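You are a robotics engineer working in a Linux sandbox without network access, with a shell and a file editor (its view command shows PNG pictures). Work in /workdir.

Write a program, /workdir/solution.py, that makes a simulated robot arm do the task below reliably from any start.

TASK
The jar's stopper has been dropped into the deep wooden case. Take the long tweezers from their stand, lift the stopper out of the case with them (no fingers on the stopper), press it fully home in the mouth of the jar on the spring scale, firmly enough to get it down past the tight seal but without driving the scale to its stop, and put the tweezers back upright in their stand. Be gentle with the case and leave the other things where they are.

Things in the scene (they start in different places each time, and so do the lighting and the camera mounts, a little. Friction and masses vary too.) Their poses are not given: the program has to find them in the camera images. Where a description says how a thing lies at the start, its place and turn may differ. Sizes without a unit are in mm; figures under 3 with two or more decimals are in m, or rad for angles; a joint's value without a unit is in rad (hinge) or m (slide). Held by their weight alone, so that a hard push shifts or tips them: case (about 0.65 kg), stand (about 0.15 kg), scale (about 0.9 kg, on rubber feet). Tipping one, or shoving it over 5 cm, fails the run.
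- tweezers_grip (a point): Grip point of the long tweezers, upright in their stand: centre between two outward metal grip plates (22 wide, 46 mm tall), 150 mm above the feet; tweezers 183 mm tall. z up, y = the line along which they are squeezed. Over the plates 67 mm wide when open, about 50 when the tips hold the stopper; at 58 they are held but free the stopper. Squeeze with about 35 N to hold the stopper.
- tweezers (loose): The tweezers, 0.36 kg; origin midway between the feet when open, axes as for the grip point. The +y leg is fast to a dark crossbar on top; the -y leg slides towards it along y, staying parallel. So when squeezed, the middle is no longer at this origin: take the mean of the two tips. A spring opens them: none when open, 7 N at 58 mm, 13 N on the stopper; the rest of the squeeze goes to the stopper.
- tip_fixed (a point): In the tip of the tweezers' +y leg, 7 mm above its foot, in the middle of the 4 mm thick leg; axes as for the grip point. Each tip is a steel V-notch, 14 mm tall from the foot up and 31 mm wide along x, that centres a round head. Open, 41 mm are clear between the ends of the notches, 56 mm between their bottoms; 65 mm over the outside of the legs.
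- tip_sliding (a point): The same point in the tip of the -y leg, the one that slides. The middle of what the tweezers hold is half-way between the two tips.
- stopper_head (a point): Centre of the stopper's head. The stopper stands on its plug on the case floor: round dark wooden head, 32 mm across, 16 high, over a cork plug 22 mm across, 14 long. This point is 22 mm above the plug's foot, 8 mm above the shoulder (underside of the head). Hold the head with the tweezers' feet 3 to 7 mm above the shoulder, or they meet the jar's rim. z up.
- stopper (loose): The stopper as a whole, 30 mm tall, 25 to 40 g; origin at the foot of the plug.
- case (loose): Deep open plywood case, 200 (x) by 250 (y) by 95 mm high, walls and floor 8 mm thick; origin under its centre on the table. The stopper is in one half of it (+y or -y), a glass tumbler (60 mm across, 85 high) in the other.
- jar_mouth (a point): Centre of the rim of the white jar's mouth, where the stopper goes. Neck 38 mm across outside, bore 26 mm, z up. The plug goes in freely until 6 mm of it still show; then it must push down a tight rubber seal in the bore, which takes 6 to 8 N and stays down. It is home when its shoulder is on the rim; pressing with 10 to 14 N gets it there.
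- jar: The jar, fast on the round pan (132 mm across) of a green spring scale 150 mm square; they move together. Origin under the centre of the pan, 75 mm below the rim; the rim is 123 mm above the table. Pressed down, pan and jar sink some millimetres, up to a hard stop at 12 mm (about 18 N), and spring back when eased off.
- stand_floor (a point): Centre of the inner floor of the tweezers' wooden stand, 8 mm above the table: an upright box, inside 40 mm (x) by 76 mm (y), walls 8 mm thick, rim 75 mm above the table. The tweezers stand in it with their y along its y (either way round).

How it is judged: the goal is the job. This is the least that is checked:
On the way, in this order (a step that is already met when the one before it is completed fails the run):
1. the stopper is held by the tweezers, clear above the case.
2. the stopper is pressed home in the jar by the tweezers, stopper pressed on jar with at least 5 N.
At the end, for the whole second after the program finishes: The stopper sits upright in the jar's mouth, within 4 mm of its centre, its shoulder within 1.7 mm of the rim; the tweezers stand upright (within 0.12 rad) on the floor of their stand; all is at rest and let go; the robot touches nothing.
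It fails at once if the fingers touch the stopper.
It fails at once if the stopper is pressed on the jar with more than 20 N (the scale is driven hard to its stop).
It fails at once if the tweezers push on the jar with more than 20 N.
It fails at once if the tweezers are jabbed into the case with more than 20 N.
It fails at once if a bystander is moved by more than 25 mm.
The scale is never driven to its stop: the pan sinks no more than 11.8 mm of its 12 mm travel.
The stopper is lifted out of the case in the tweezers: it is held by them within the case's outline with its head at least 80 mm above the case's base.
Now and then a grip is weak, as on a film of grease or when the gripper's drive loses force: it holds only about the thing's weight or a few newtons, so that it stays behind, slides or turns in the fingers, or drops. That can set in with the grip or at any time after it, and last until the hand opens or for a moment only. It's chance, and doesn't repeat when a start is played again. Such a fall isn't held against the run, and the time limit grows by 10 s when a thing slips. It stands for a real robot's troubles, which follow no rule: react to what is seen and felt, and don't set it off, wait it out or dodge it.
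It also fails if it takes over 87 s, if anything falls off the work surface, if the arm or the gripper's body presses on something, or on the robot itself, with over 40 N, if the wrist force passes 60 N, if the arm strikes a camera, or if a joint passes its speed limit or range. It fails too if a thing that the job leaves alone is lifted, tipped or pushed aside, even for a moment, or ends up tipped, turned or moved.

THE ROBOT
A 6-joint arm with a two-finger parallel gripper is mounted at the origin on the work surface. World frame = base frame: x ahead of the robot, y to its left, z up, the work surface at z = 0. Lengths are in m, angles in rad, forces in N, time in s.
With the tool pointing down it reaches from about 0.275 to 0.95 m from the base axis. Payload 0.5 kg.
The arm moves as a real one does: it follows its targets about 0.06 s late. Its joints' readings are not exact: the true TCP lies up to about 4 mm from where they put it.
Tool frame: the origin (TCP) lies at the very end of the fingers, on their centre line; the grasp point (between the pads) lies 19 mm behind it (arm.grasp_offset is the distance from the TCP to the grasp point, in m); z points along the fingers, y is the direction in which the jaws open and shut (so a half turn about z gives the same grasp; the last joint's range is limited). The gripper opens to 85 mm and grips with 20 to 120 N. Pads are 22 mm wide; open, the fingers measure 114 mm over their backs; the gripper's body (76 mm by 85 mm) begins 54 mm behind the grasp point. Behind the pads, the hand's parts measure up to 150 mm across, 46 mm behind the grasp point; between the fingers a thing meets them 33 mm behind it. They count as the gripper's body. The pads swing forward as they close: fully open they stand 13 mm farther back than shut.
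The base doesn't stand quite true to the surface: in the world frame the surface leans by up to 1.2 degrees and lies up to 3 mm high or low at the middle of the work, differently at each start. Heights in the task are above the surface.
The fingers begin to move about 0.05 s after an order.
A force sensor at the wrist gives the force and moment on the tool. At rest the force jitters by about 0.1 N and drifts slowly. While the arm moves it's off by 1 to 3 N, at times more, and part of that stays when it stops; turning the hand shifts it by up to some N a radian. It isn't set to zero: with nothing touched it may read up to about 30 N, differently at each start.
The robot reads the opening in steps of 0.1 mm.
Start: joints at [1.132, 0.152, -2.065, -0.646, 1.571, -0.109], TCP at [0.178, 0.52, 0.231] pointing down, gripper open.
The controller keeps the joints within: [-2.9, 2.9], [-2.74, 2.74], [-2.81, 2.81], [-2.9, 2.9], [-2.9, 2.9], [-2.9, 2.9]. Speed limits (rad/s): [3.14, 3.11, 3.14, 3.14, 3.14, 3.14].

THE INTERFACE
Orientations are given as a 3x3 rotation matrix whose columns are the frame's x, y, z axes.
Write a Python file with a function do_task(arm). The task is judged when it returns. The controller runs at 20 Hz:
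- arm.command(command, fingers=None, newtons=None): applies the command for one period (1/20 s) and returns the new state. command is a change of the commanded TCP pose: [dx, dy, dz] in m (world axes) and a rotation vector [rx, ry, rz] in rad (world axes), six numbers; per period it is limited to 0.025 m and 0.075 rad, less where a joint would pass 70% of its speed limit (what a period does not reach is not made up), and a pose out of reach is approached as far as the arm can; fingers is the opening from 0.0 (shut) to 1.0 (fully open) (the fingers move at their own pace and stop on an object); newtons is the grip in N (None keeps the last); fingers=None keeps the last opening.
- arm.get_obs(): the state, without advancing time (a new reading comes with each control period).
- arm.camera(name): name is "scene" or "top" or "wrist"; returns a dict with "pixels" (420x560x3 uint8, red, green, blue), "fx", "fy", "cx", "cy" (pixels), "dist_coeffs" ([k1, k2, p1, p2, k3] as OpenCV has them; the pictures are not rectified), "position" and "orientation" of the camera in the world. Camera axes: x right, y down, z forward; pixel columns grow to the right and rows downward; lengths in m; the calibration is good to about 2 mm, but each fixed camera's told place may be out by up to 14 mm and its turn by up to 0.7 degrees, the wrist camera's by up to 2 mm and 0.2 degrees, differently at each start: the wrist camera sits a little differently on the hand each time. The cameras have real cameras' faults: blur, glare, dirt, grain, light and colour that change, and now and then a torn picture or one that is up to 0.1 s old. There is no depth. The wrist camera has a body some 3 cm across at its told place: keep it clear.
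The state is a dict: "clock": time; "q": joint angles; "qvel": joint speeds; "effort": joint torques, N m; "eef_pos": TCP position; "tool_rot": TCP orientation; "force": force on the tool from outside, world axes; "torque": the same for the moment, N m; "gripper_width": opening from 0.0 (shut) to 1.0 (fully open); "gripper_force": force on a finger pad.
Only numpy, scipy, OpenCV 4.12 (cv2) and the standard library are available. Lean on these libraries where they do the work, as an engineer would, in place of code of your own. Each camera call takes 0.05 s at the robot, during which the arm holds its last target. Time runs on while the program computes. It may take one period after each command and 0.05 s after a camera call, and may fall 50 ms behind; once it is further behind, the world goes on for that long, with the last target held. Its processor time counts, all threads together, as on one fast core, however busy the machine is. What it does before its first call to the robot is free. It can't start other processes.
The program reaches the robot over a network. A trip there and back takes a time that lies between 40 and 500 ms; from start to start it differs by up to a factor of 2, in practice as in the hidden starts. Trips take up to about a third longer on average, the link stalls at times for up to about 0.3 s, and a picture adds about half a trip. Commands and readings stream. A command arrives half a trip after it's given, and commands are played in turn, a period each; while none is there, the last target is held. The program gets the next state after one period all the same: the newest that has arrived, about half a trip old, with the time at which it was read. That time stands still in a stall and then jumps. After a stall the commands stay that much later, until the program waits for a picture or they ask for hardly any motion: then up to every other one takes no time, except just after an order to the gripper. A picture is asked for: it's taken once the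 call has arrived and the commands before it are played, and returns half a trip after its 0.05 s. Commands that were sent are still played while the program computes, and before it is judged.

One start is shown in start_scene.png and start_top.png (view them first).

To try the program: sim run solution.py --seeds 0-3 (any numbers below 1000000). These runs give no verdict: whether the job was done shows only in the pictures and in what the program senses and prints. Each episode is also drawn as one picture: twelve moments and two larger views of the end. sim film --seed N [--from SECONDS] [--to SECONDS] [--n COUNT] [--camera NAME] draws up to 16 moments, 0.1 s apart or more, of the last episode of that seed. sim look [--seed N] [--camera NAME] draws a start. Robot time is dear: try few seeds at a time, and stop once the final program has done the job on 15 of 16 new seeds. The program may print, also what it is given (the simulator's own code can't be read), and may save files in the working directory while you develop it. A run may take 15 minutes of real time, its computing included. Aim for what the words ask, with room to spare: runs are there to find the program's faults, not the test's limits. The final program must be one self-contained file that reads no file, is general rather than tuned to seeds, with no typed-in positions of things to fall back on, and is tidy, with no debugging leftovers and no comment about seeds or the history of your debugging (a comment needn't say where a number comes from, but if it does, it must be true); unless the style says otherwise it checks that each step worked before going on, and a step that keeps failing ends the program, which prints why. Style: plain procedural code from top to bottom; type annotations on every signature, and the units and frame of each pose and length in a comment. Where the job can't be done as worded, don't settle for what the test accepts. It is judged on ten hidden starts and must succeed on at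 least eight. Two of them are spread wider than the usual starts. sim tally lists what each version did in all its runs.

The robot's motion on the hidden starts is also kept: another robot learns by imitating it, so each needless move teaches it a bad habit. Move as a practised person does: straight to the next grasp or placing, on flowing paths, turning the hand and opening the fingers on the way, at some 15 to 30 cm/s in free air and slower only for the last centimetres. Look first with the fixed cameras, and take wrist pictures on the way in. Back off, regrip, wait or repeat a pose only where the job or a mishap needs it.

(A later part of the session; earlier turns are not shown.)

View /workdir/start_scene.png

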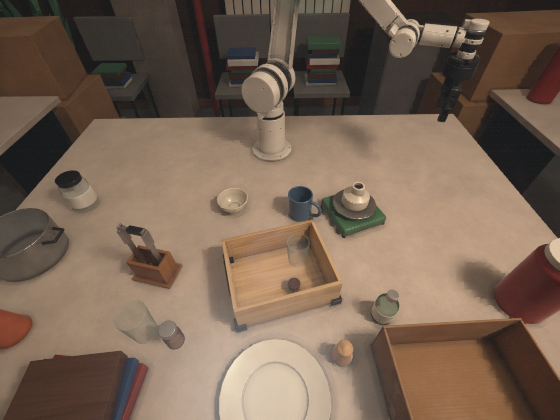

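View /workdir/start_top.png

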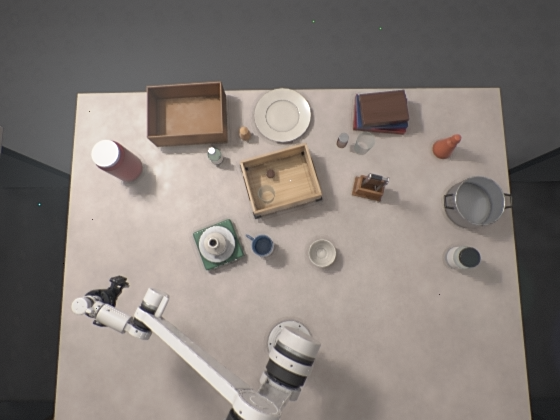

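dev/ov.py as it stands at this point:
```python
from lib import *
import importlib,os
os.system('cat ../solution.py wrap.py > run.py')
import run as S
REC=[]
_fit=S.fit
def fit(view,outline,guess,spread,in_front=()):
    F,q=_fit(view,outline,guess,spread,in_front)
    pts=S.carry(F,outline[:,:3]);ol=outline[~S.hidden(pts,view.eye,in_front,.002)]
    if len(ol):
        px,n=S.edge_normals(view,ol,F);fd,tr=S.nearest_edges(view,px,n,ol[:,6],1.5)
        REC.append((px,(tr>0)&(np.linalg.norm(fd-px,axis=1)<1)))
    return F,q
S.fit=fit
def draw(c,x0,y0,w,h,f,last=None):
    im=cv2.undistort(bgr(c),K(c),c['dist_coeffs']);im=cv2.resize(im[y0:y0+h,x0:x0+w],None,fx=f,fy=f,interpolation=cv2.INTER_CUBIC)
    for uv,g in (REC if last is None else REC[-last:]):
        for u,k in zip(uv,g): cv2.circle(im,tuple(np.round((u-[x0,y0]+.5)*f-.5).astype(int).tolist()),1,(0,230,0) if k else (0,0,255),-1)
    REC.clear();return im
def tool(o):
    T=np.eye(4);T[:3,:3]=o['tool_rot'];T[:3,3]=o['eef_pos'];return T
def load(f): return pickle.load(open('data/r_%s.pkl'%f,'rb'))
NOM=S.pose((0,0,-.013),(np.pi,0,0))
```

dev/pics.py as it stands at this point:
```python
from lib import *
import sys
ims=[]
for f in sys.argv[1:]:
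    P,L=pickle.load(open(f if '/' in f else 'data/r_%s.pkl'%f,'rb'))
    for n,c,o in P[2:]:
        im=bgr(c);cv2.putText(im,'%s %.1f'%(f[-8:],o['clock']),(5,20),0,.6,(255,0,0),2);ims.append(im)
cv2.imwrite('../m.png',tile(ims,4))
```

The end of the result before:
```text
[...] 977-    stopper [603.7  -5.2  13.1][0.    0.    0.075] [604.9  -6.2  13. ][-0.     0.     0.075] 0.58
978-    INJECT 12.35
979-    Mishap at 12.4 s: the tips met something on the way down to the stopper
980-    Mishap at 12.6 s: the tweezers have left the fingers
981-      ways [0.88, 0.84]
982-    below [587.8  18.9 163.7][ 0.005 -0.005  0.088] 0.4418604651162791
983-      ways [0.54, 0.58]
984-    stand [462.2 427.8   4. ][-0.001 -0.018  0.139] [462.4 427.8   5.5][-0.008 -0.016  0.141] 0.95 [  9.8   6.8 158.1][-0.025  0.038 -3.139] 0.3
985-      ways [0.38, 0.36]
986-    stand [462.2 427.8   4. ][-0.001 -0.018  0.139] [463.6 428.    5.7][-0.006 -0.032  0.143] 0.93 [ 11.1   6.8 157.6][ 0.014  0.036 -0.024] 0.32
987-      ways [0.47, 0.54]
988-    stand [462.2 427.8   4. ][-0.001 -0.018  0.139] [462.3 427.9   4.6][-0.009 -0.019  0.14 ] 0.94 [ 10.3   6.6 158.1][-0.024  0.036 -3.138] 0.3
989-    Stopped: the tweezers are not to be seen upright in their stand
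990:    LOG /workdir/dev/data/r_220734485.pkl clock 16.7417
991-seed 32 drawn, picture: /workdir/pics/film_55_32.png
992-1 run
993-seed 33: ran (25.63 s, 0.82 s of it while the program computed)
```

```bash
cd /workdir/dev; cat t16.py; cat > t20.py <<'E'
from ov import *
import sys
P,L=load(sys.argv[1])
ims=[]
n,c,o=P[2];v=S.make_view(c);T=tool(o)
fing=S.finger_blocks(T,S.OPEN)
near=S.pose((.457,.443,0),(0,0,.104))
st,q=S.find_stand(v,near,.035,fing,True)
tw,q=S.find_standing_tweezers(v,st@S.pose(S.FLOOR*S.UP-S.FEET),.008,fing+S.placed(st,S.STAND_WALLS))
print(S.show(S.inverse(st)@tw),q)
REC[:]=[REC[0],REC[1]]
ims.append(draw(c,200,110,220,200,4))
for i in (3,4,5,6):
    n,c,o=P[i];v=S.make_view(c);T=tool(o);w=o['gripper_width']*.085
    tw,q=S.find_held_tweezers(v,T@S.NOM if 0 else T@NOM,w+S.PAD_GIVE*o['gripper_force'],None)
    print(S.show(S.inverse(T)@tw),q)
    ims.append(draw(c,200,120,220,200,4))
cv2.imwrite('../m.png',tile(ims,3))
E
python3 t20.py 220734485
```

View /workdir/m.png

```text
from ov import *
import io,contextlib,time,sys
ims=[]
for f in sorted(glob.glob('data/r_*'))[2:]:
    P,L=pickle.load(open(f,'rb'));W=[p for p in P if p[0]=='wrist'];out=f[-10:-4]
    for n,c,o in [p for p in W if p[2]['gripper_width']<.9][:3]:
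        t=time.process_time();v=S.make_view(c);T=tool(o);w=o['gripper_width']*.085;foot=np.array([0,0,-.1685]) if w<.052 else None
        E=T@S.swing(w)@NOM@S.pose(turn=(0,.01,0))
        with contextlib.redirect_stdout(io.StringIO()) as b: tw,q=S.find_held_tweezers(v,E,w+3.3e-5*o['gripper_force'],foot)
        r=S.inverse(T@S.swing(w)@NOM)@tw;out+=' | '+' '.join(b.getvalue().split()[1:5])+' %s'%np.round((S.carry(r,S.FEET)-S.FEET)*1e3,1)
        if f[-10:-4] in('117612','015505','819726'): ims.append(draw(c,245,165,95,75,7,1))
        if foot is not None:
            sp,q=S.fit_stopper(v,tw@S.pose(foot),(.002,.0005),S.placed(tw,S.tweezers_blocks(w+.001)));out+=' st %.1f %.2f'%(S.carry(S.inverse(tw),sp[:3,3])[0]*1e3,q)
    print(out,'%.2f'%(time.process_time()-t))
cv2.imwrite('../m.png',tile(ims,3))
  ways [1.29, 0.9]
[  5.5   0.4 157.9][ 0.003  0.031 -0.029] 0.544
  held 0 0.38 0.32 0.56 [-2.2  0.5  1.7][-0.003  0.004  0.026]
[ -2.2  -0.5 -14.7][ 3.139 -0.041  0.007] 0.5608591885441527
  held 0 0.4 0.23 0.59 [-2.4  0.5  1.5][0.025 0.012 0.006]
[ -2.4  -0.5 -14.5][-3.116  0.009 -0.019] 0.5947242206235012
  held 0 0.4 0.15 0.58 [-2.5  0.5  1.4][0.024 0.015 0.007]
[ -2.5  -0.5 -14.4][-3.117  0.01  -0.024] 0.5779376498800959
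  held 0 0.4 0.23 0.59 [-2.4  0.5  1.6][0.025 0.011 0.007]
[ -2.4  -0.5 -14.6][-3.117  0.012 -0.017] 0.5909090909090909
```

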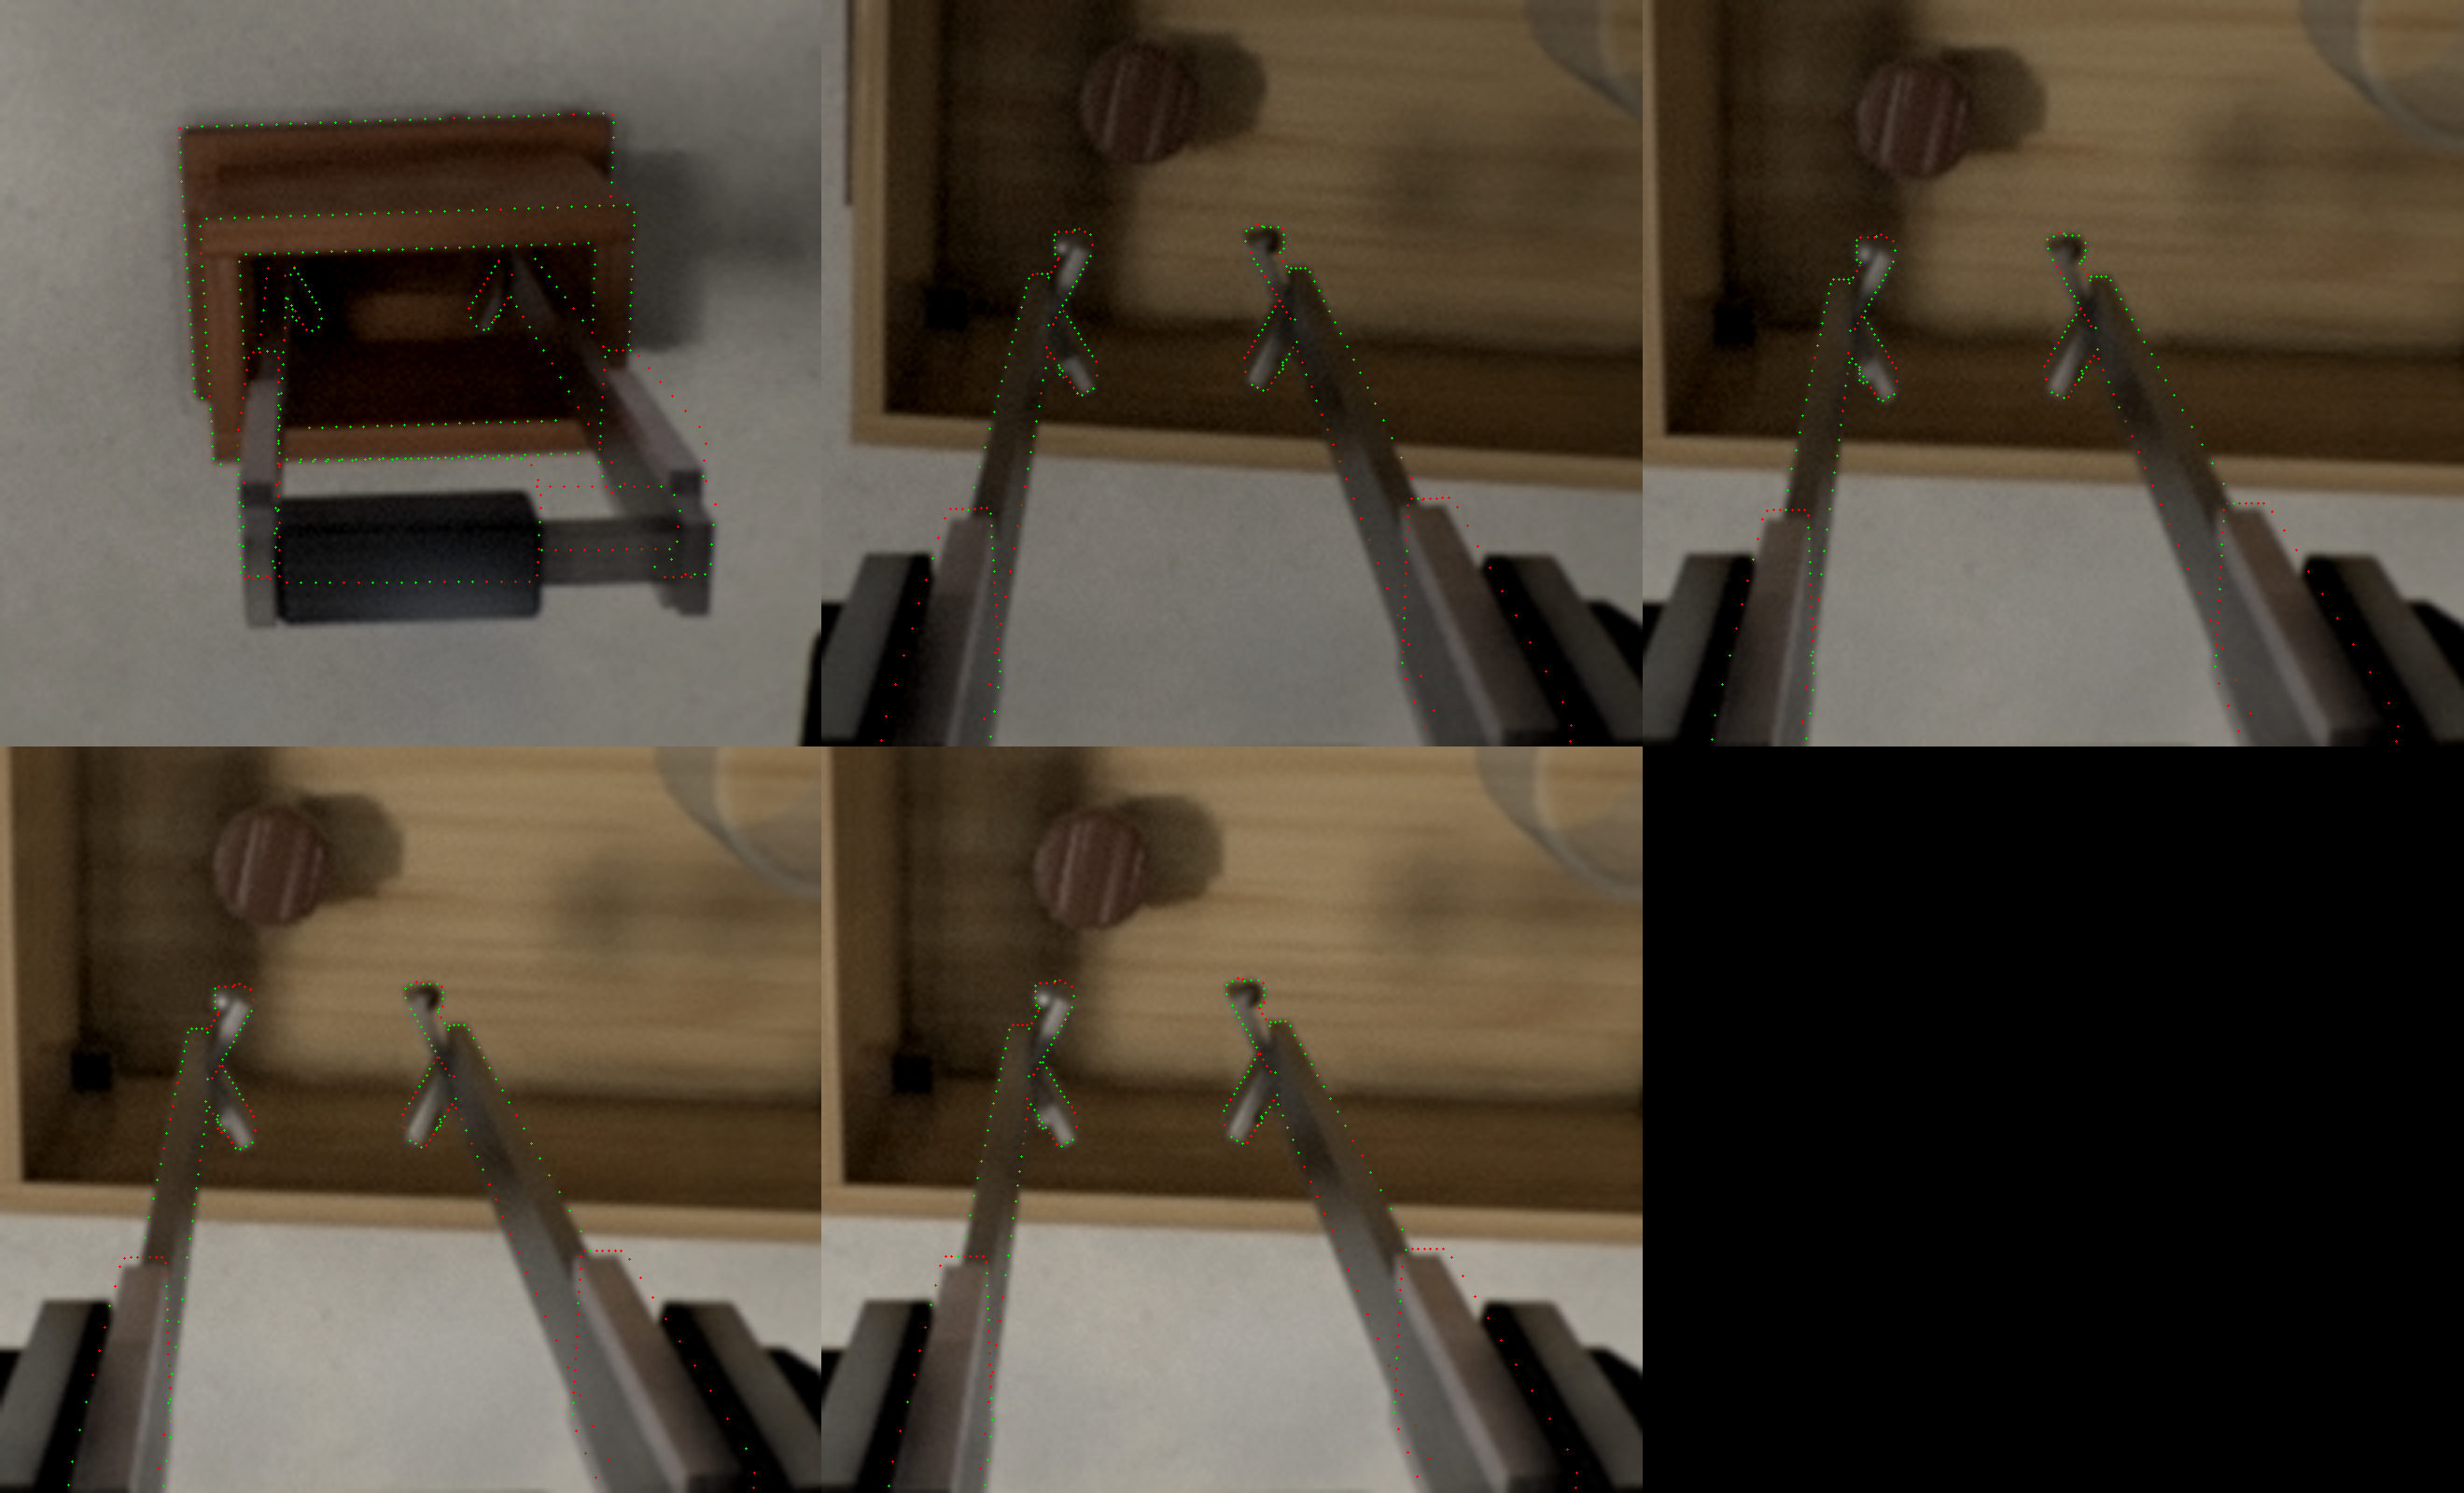

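```bash
cd /workdir/dev; cat > t21.py <<'E'
from ov import *
import sys
P,L=load(sys.argv[1]);a,b=float(sys.argv[2]),float(sys.argv[3])
for c,f,o in L:
    if a<=o['clock']<=b: print('%.2f'%o['clock'],np.round(o['eef_pos']*1e3,1),np.round(o['force'],1),np.round(o['torque'],2),'%.1f %.1f'%(o['gripper_width']*85,o['gripper_force']),f)
E
python3 t21.py 220734485 7.2 9.3; grep -B22 r_220531544 all.log | cut -c1-160
```

```text
7.49 [572.4   2.8 273.5] [ 4.5 -3.5  4.5] [-0.08 -0.18 -0.05] 58.1 6.9 None
7.54 [572.4   2.8 273.5] [ 4.5 -3.6  4.5] [-0.07 -0.18 -0.04] 58.1 6.9 None
7.59 [572.5   2.8 273.6] [ 4.6 -3.6  4.3] [-0.07 -0.16 -0.04] 58.1 6.9 None
7.64 [573.    2.7 273.5] [ 4.4 -3.8  5. ] [-0.06 -0.15 -0.05] 58.1 6.9 None
7.69 [573.9   2.6 272.1] [ 3.8 -3.9  5.3] [-0.06 -0.1  -0.05] 58.1 6.9 None
7.74 [575.9   2.4 269.4] [ 4.  -3.4  4.8] [-0.05 -0.1  -0.05] 58.1 7.0 None
7.79 [579.5   1.7 265.9] [ 4.5 -3.8  5.4] [-0.05 -0.08 -0.05] 58.1 7.0 None
7.84 [584.7   0.5 261.5] [ 4.3 -3.6  5.5] [-0.06 -0.14 -0.05] 58.1 6.9 None
7.89 [590.3  -0.8 256.2] [ 5.3 -3.9  5.5] [-0.09 -0.21 -0.05] 58.1 6.9 None
7.94 [595.4  -2.  250.1] [ 6.4 -3.1  5.3] [-0.1  -0.25 -0.05] 58.1 6.9 None
7.99 [599.5  -3.  243.4] [ 6.  -3.7  4.6] [-0.1  -0.27 -0.06] 58.1 6.9 None
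8.04 [602.2  -3.6 236.2] [ 4.9 -3.6  4.1] [-0.09 -0.2  -0.05] 58.1 6.9 None
8.09 [604.9  -4.1 229.9] [ 5.1 -3.2  4.6] [-0.09 -0.22 -0.05] 58.1 6.9 None
8.14 [606.8  -4.4 223.9] [ 5.  -3.5  4.7] [-0.1  -0.27 -0.04] 58.1 6.9 None
8.19 [607.3  -4.5 217.1] [ 4.9 -4.   4.5] [-0.08 -0.23 -0.06] 58.1 6.9 None
8.24 [607.   -4.4 209.7] [ 4.4 -4.   4.6] [-0.08 -0.19 -0.05] 58.1 6.9 None
8.29 [606.7  -4.4 202.4] [ 4.4 -3.9  4.2] [-0.07 -0.17 -0.04] 58.1 6.9 None
8.34 [606.5  -4.4 195.9] [ 4.4 -3.8  4.6] [-0.08 -0.19 -0.04] 58.1 6.9 None
8.39 [606.4  -4.4 190.6] [ 4.9 -3.5  3.8] [-0.09 -0.2  -0.05] 58.1 6.9 None
8.44 [606.3  -4.4 186.8] [ 4.5 -2.7  3.9] [-0.09 -0.19 -0.05] 58.1 6.9 None
8.49 [606.2  -4.4 184.3] [ 4.3 -3.   4.6] [-0.09 -0.19 -0.05] 58.1 6.9 None
8.54 [606.1  -4.3 182.3] [ 4.4 -3.7  4.2] [-0.08 -0.19 -0.05] 58.1 6.9 None
8.59 [606.2  -4.3 180.6] [ 3.9 -2.7 11. ] [ 0.24 -0.08 -0.05] 58.1 7.1 None
8.64 [607.6  -4.6 180. ] [ 4.8 -4.1 14.3] [ 0.1  -0.14 -0.05] 58.1 6.9 None
8.69 [608.8  -4.9 179.2] [ 5.6 -4.3 17.7] [ 0.08 -0.3  -0.06] 58.1 6.9 None
8.74 [608.8  -4.9 177.9] [ 4.6 -3.2 17. ] [ 0.34 -0.2  -0.05] 58.1 7.6 None
8.79 [608.8  -4.9 177.7] [ 4.9 -3.3 15.7] [ 0.34 -0.22 -0.05] 58.1 7.6 None
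8.84 [608.6  -4.9 177.8] [ 5.4 -3.3 14. ] [ 0.29 -0.29 -0.06] 58.1 7.5 None
8.89 [607.6  -4.8 178.4] [ 5.9 -4.   6.7] [-0.02 -0.33 -0.06] 58.1 7.2 None
8.94 [605.4  -4.6 180.3] [ 4.3 -3.5  2.6] [-0.14 -0.21 -0.05] 58.1 7.1 None
8.99 [604.3  -4.5 185.5] [ 4.9 -3.7  3.6] [-0.11 -0.16 -0.04] 58.1 7.0 None
9.04 [604.4  -4.5 193.2] [ 3.8 -3.8  4.6] [-0.13 -0.12 -0.04] 58.1 7.0 None
9.09 [605.   -4.6 201.8] [ 4.8 -3.3  4.7] [-0.1  -0.24 -0.05] 58.1 7.0 None
9.14 [605.6  -4.6 210.3] [ 5.4 -3.9  4.4] [-0.11 -0.26 -0.04] 58.1 7.0 None
9.19 [605.9  -4.7 218.2] [ 4.5 -3.2  4.9] [-0.09 -0.18 -0.04] 58.1 7.0 None
9.24 [605.9  -4.7 225.7] [ 4.4 -2.8  5.4] [-0.08 -0.17 -0.04] 58.1 7.0 None
9.29 [605.9  -4.7 233.1] [ 5.1 -3.3  5.1] [-0.1  -0.25 -0.05] 58.1 7.0 None
      held 0 0.53 0.43 0.75 [1.3 1.4 0. ][-0.005  0.009  0.001]
      case 0.21 0.9 [450.  -61.5   2.1][-0.003  0.002 -0.26 ]
    stopper [492. -71.   8.][ 0.     0.    -0.254] [492.6 -63.4  10. ][-0.    -0.    -0.254] 0.79
    pinch 0.04778114754098361 37.292001843452454 [-0.1 -0.6  0.3][0.001 0.001 0.   ]
      held 0 0.58 0.37 0.66 [ 0.  -0.2 -0.2][ 0.002  0.001 -0.003]
      scale 1.21 1.0 1.0 [320.6 326.2   2.4][0.    0.    0.307] [321.4 326.5   2.4][0.    0.    0.307]
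    jar [322.8 317.6   0. ][0.    0.    0.307] 1.0 [   0.0069    0.002  -168.5126] 1.0
    press [-0.0077 -0.019  11.982 ] 9
    Mishap at 18.5 s: the stopper was not felt to go home
      held 0 0.62 0.24 0.68 [0.4 0.1 0.7][0.    0.002 0.   ]
    stopper [321.4 326.5 113.4][0. 0. 0.] [320.5 325.3 113.4][-0.  0.  0.] 0.98
    pinch 0.04765573770491803 37.53750264644623 [ 0.2 -0.3 -0. ][-0.001  0.001 -0.   ]
      held 0 0.59 0.36 0.66 [-0.3 -0.2 -0.8][ 0.001 -0.     0.003]
      scale 1.27 1.0 0.94 [320.9 326.1   2.7][ 0.    -0.     0.307] [321.7 326.3   2.7][0.    0.    0.307]
    jar [321.4 326.5   2.4][0.    0.    0.307] 0.94 [   0.5886    0.0251 -168.8071] 0.94
    press [-0.0129 -0.0134 11.4069] 8
      held 0 0.63 0.43 0.64 [0.5 0.5 0.6][ 0.001 -0.002 -0.   ]
    stand again [ 526.1 -426.6    3.4][-0.001  0.008  0.233] 0.95
    placed at [-0.0003  0.0004  0.0014]
      ways [1.39, 0.96]
    stand [ 526.1 -426.6    3.4][-0.001  0.008  0.233] [ 526.4 -426.6    3.2][-0.003  0.006  0.234] 0.88 [  0.6   1.2 158.3][-0.004  0.008  0.004] 0.61
    Done: the stopper is home and the tweezers are back in their stand.
    LOG /workdir/dev/data/r_220531544.pkl clock 33.4667
```

```bash
cd /workdir/dev; cat > t22.py <<'E'
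from ov import *
import sys
P,L=load('220734485')
ims=[]
for i in (3,4,5,6):
    n,c,o=P[i];v=S.make_view(c)
    rough,sc=S.seek(v,S.HEAD,S.pose((.596,.005,.013)),.035,.001)
    sp,q=S.fit_stopper(v,rough,(.003,.003),[])
    print(S.show(rough),sc,S.show(sp),q)
    ims.append(draw(c,250,115,80,70,8))
cv2.imwrite('../m.png',tile(ims,2))
E
python3 t22.py; python3 t21.py 220531544 14 18.6 | awk 'NR%2'
```

View /workdir/m.png

```text
[604.  -5.  13.][0. 0. 0.] 0.543114960193634 [603.8  -5.   13. ][0. 0. 0.] 0.5833333333333334
[604.  -6.  13.][0. 0. 0.] 0.5281749367713928 [603.   -6.7  13. ][ 0. -0. -0.] 0.5833333333333334
[605.  -5.  13.][0. 0. 0.] 0.5354635715484619 [603.6  -6.3  13. ][ 0. -0.  0.] 0.5208333333333334
[605.  -6.  13.][0. 0. 0.] 0.569726288318634 [604.7  -6.3  13. ][0. 0. 0.] 0.5625
14.05 [290.6 288.7 310.8] [ 0.2 -8.8 -3.2] [ 0.23  0.07 -0.01] 47.7 37.7 None
14.41 [291.3 289.  310.9] [ 0.4 -9.  -3.1] [ 0.19  0.05 -0.01] 47.7 37.7 None
14.51 [291.5 289.1 310.8] [ 0.3 -9.2 -3. ] [ 0.19  0.09 -0.01] 47.0 57.4 None
14.61 [293.4 290.7 310.7] [  0.1 -10.2  -3. ] [ 0.1   0.12 -0.02] 47.0 57.2 None
14.71 [298.9 297.4 309.8] [ -0.1 -10.1  -2.7] [ 0.12  0.11 -0.01] 47.0 57.4 None
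14.81 [307.6 308.3 307.3] [ 0.7 -8.9 -4.5] [ 0.21  0.06 -0.01] 47.0 57.2 None
14.91 [315.8 318.4 304.1] [ 1.4 -8.1 -3. ] [ 0.29 -0.02  0.  ] 47.0 57.4 None
15.02 [319.9 323.7 300.7] [ 1.6 -8.6 -3.7] [ 0.22  0.05 -0.01] 47.0 57.3 None
15.11 [321.7 325.7 299.4] [ 1.  -8.7 -2.4] [ 0.22  0.02 -0.02] 47.0 57.2 None
15.21 [322.  326.1 295.3] [ 0.6 -9.3 -2.7] [ 0.21  0.05 -0.02] 47.0 57.4 None
15.31 [321.2 325.8 290.7] [ 0.7 -9.1 -3.4] [ 0.2   0.07 -0.02] 47.0 57.2 None
15.41 [320.2 325.1 288.4] [ 0.7 -9.3 -2.8] [ 0.2   0.07 -0.02] 47.0 57.4 None
15.51 [319.7 324.8 286.7] [ 0.8 -9.2 -2.8] [ 0.19  0.08 -0.02] 47.0 57.3 None
15.62 [319.6 324.7 284.3] [ 0.6 -9.5 -3.1] [ 0.19  0.06 -0.02] 47.0 57.3 None
15.71 [319.6 324.7 282.1] [ 0.9 -9.3 -3.2] [ 0.19  0.07 -0.  ] 47.0 57.4 None
15.81 [319.8 324.8 279.9] [ 0.3 -9.2 -3.1] [ 0.2   0.08 -0.02] 47.0 57.2 None
15.91 [319.9 324.9 277.8] [ 0.9 -9.1 -3.1] [0.19 0.07 0.01] 47.0 57.4 None
16.01 [320.1 325.  275.8] [ 0.5 -9.2 -3. ] [ 0.21  0.07 -0.  ] 47.0 57.3 None
16.11 [320.3 325.2 273.9] [ 0.3 -9.5 -1.1] [ 0.04  0.2  -0.01] 47.0 57.4 None
16.21 [320.5 325.3 272.3] [ -0.4 -10.3   1.3] [-0.24  0.45 -0.02] 47.0 57.6 None
16.31 [320.7 325.5 270.7] [ -1.3 -10.1   3. ] [-0.24  0.65 -0.02] 47.0 57.9 None
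16.41 [320.7 325.5 268.9] [ -1.1 -10.1   3.8] [-0.12  0.61  0.  ] 47.0 58.8 None
16.51 [320.6 325.4 266.9] [-0.8 -9.4  4.3] [ 0.05  0.51 -0.01] 47.0 58.9 None
16.61 [320.3 325.2 264.8] [-0.5 -9.1  4.4] [ 0.2   0.43 -0.01] 47.0 58.8 None
16.71 [320.2 325.  262.8] [-0.4 -9.4  5.9] [ 0.08  0.33 -0.01] 47.0 58.8 None
16.81 [320.2 325.  261.2] [ -0.5 -10.6   7.9] [-0.25  0.36  0.01] 47.0 59.5 None
16.91 [320.1 325.  260.3] [-0.3 -9.6  6.9] [ 0.09  0.32 -0.02] 47.0 60.7 None
17.02 [320.1 325.  259.9] [ -0.6 -10.    7.3] [-0.04  0.44 -0.01] 47.0 60.7 None
17.11 [320.  324.9 258.6] [ 0.3 -9.6  6.1] [-0.05  0.23 -0.02] 47.0 60.7 None
17.21 [319.9 324.8 258. ] [ 0.1 -9.5  6. ] [ 0.05  0.18 -0.02] 47.0 60.7 None
17.32 [320.  324.9 256.9] [ -0.2 -10.4   7.9] [-0.3   0.35 -0.02] 47.0 60.8 None
17.41 [320.1 324.9 255.9] [ -0.4 -10.5   9. ] [-0.36  0.39 -0.03] 47.0 60.9 None
17.51 [320.2 325.  255.9] [ -1.  -10.9   9.2] [-0.49  0.47 -0.02] 47.0 60.9 None
17.61 [320.2 325.  255.9] [ -0.7 -11.    9.3] [-0.5   0.47 -0.03] 47.0 60.9 None
17.71 [319.7 324.7 255.6] [ 1.3 -8.1  9.2] [ 0.51 -0.09  0.  ] 47.0 60.9 None
17.81 [319.5 324.6 256.9] [ 2.2 -6.8  7.5] [ 0.98 -0.39  0.  ] 47.0 60.7 None
17.91 [319.3 324.4 258.5] [ 2.4 -6.5  5.1] [ 1.07 -0.53 -0.  ] 47.0 60.6 None
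18.02 [318.8 323.9 260.3] [ 2.5 -7.   2.8] [ 0.82 -0.61 -0.01] 47.0 60.5 None
18.11 [318.5 323.7 262.7] [ 2.6 -7.  -0.4] [ 0.92 -0.7   0.  ] 47.0 60.2 0.5790935390549663
18.21 [318.6 323.8 265.2] [ 2.8 -7.4 -3.6] [ 0.79 -0.54 -0.  ] 47.7 38.4 0.6307232401157185
18.31 [318.4 323.6 265.6] [  1.4 -10.3  -3.2] [ 0.02 -0.04 -0.02] 51.9 12.2 0.6823529411764706
18.41 [318.5 323.7 266. ] [  0.7 -10.5  -3.6] [ 0.02  0.01 -0.02] 56.3 9.0 None
18.51 [319. 324. 267.] [ 0.4 -8.9 -3. ] [ 0.21  0.07 -0.01] 58.1 6.7 None
```

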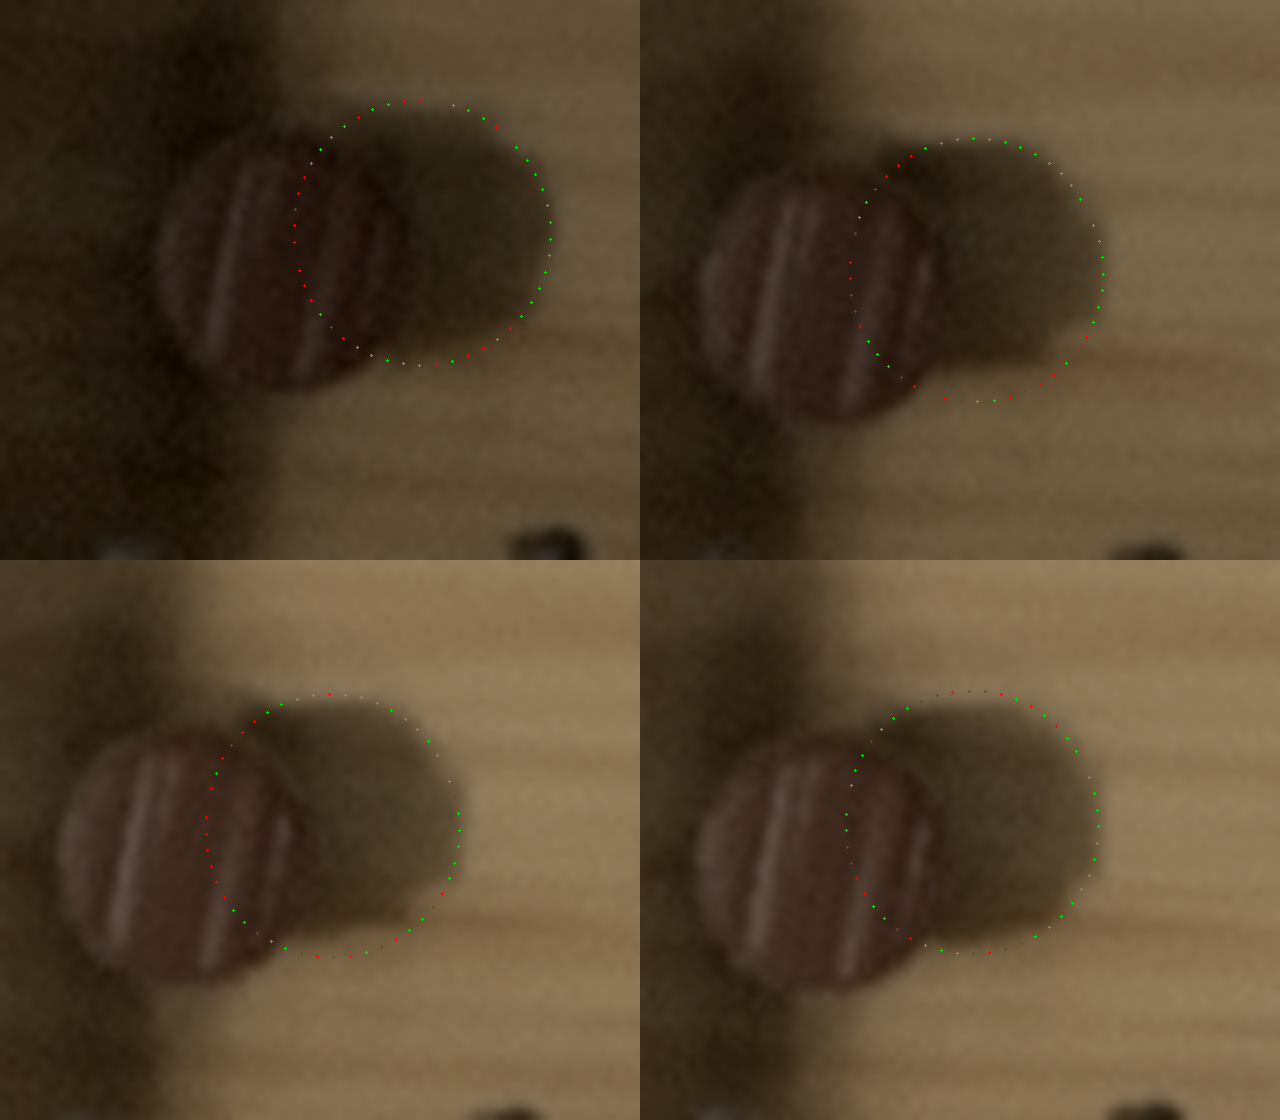

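```bash
cd /workdir/dev; cat > t23.py <<'E'
from ov import *
import re,sys
txt=open('all.log').read()
items={}
for blk in re.split(r'\nseed (?=\d+: ran)',txt):
    m=re.search(r'LOG \S+r_(\d+).pkl',blk);s=re.search(r'\n\s+stopper (\[[^\]]*\])(\[[^\]]*\]) (\[[^\]]*\])',blk)
    if m and s and os.path.exists('data/r_%s.pkl'%m[1]):
        try: items[int(blk.split(':')[0])]=(m[1],np.array(s[1][1:-1].split(),float)/1e3,np.array(s[3][1:-1].split(),float)/1e3)
        except Exception as e: pass
pickle.dump(items,open('items.pkl','wb'))
ims=[]
for k,(f,a,b) in sorted(items.items()):
    P,L=load(f);n,c,o=[p for p in P if p[0]=='wrist' and p[2]['gripper_width']<.9][0]
    v=S.make_view(c);u=np.round(S.project(v,b+[0,0,.028])).astype(int)
    im=cv2.undistort(bgr(c),K(c),c['dist_coeffs'])[u[1]-40:u[1]+40,u[0]-40:u[0]+40]
    I=cv2.GaussianBlur(v.image,(0,0),1)[u[1]-40:u[1]+40,u[0]-40:u[0]+40]
    h=(I[...,0]-I[...,1])-.7*(I[...,1]-I[...,2]);h-=np.median(h)
    g=cv2.cvtColor(np.clip(128+h*500,0,255).astype(np.uint8),cv2.COLOR_GRAY2BGR)
    t=cv2.resize(np.hstack([im,g]),None,fx=2,fy=2);cv2.putText(t,str(k),(3,15),0,.5,(255,255,255),1);ims.append(t)
cv2.imwrite('../m.png',tile(ims,6))
E
python3 t23.py
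```

View /workdir/m.png

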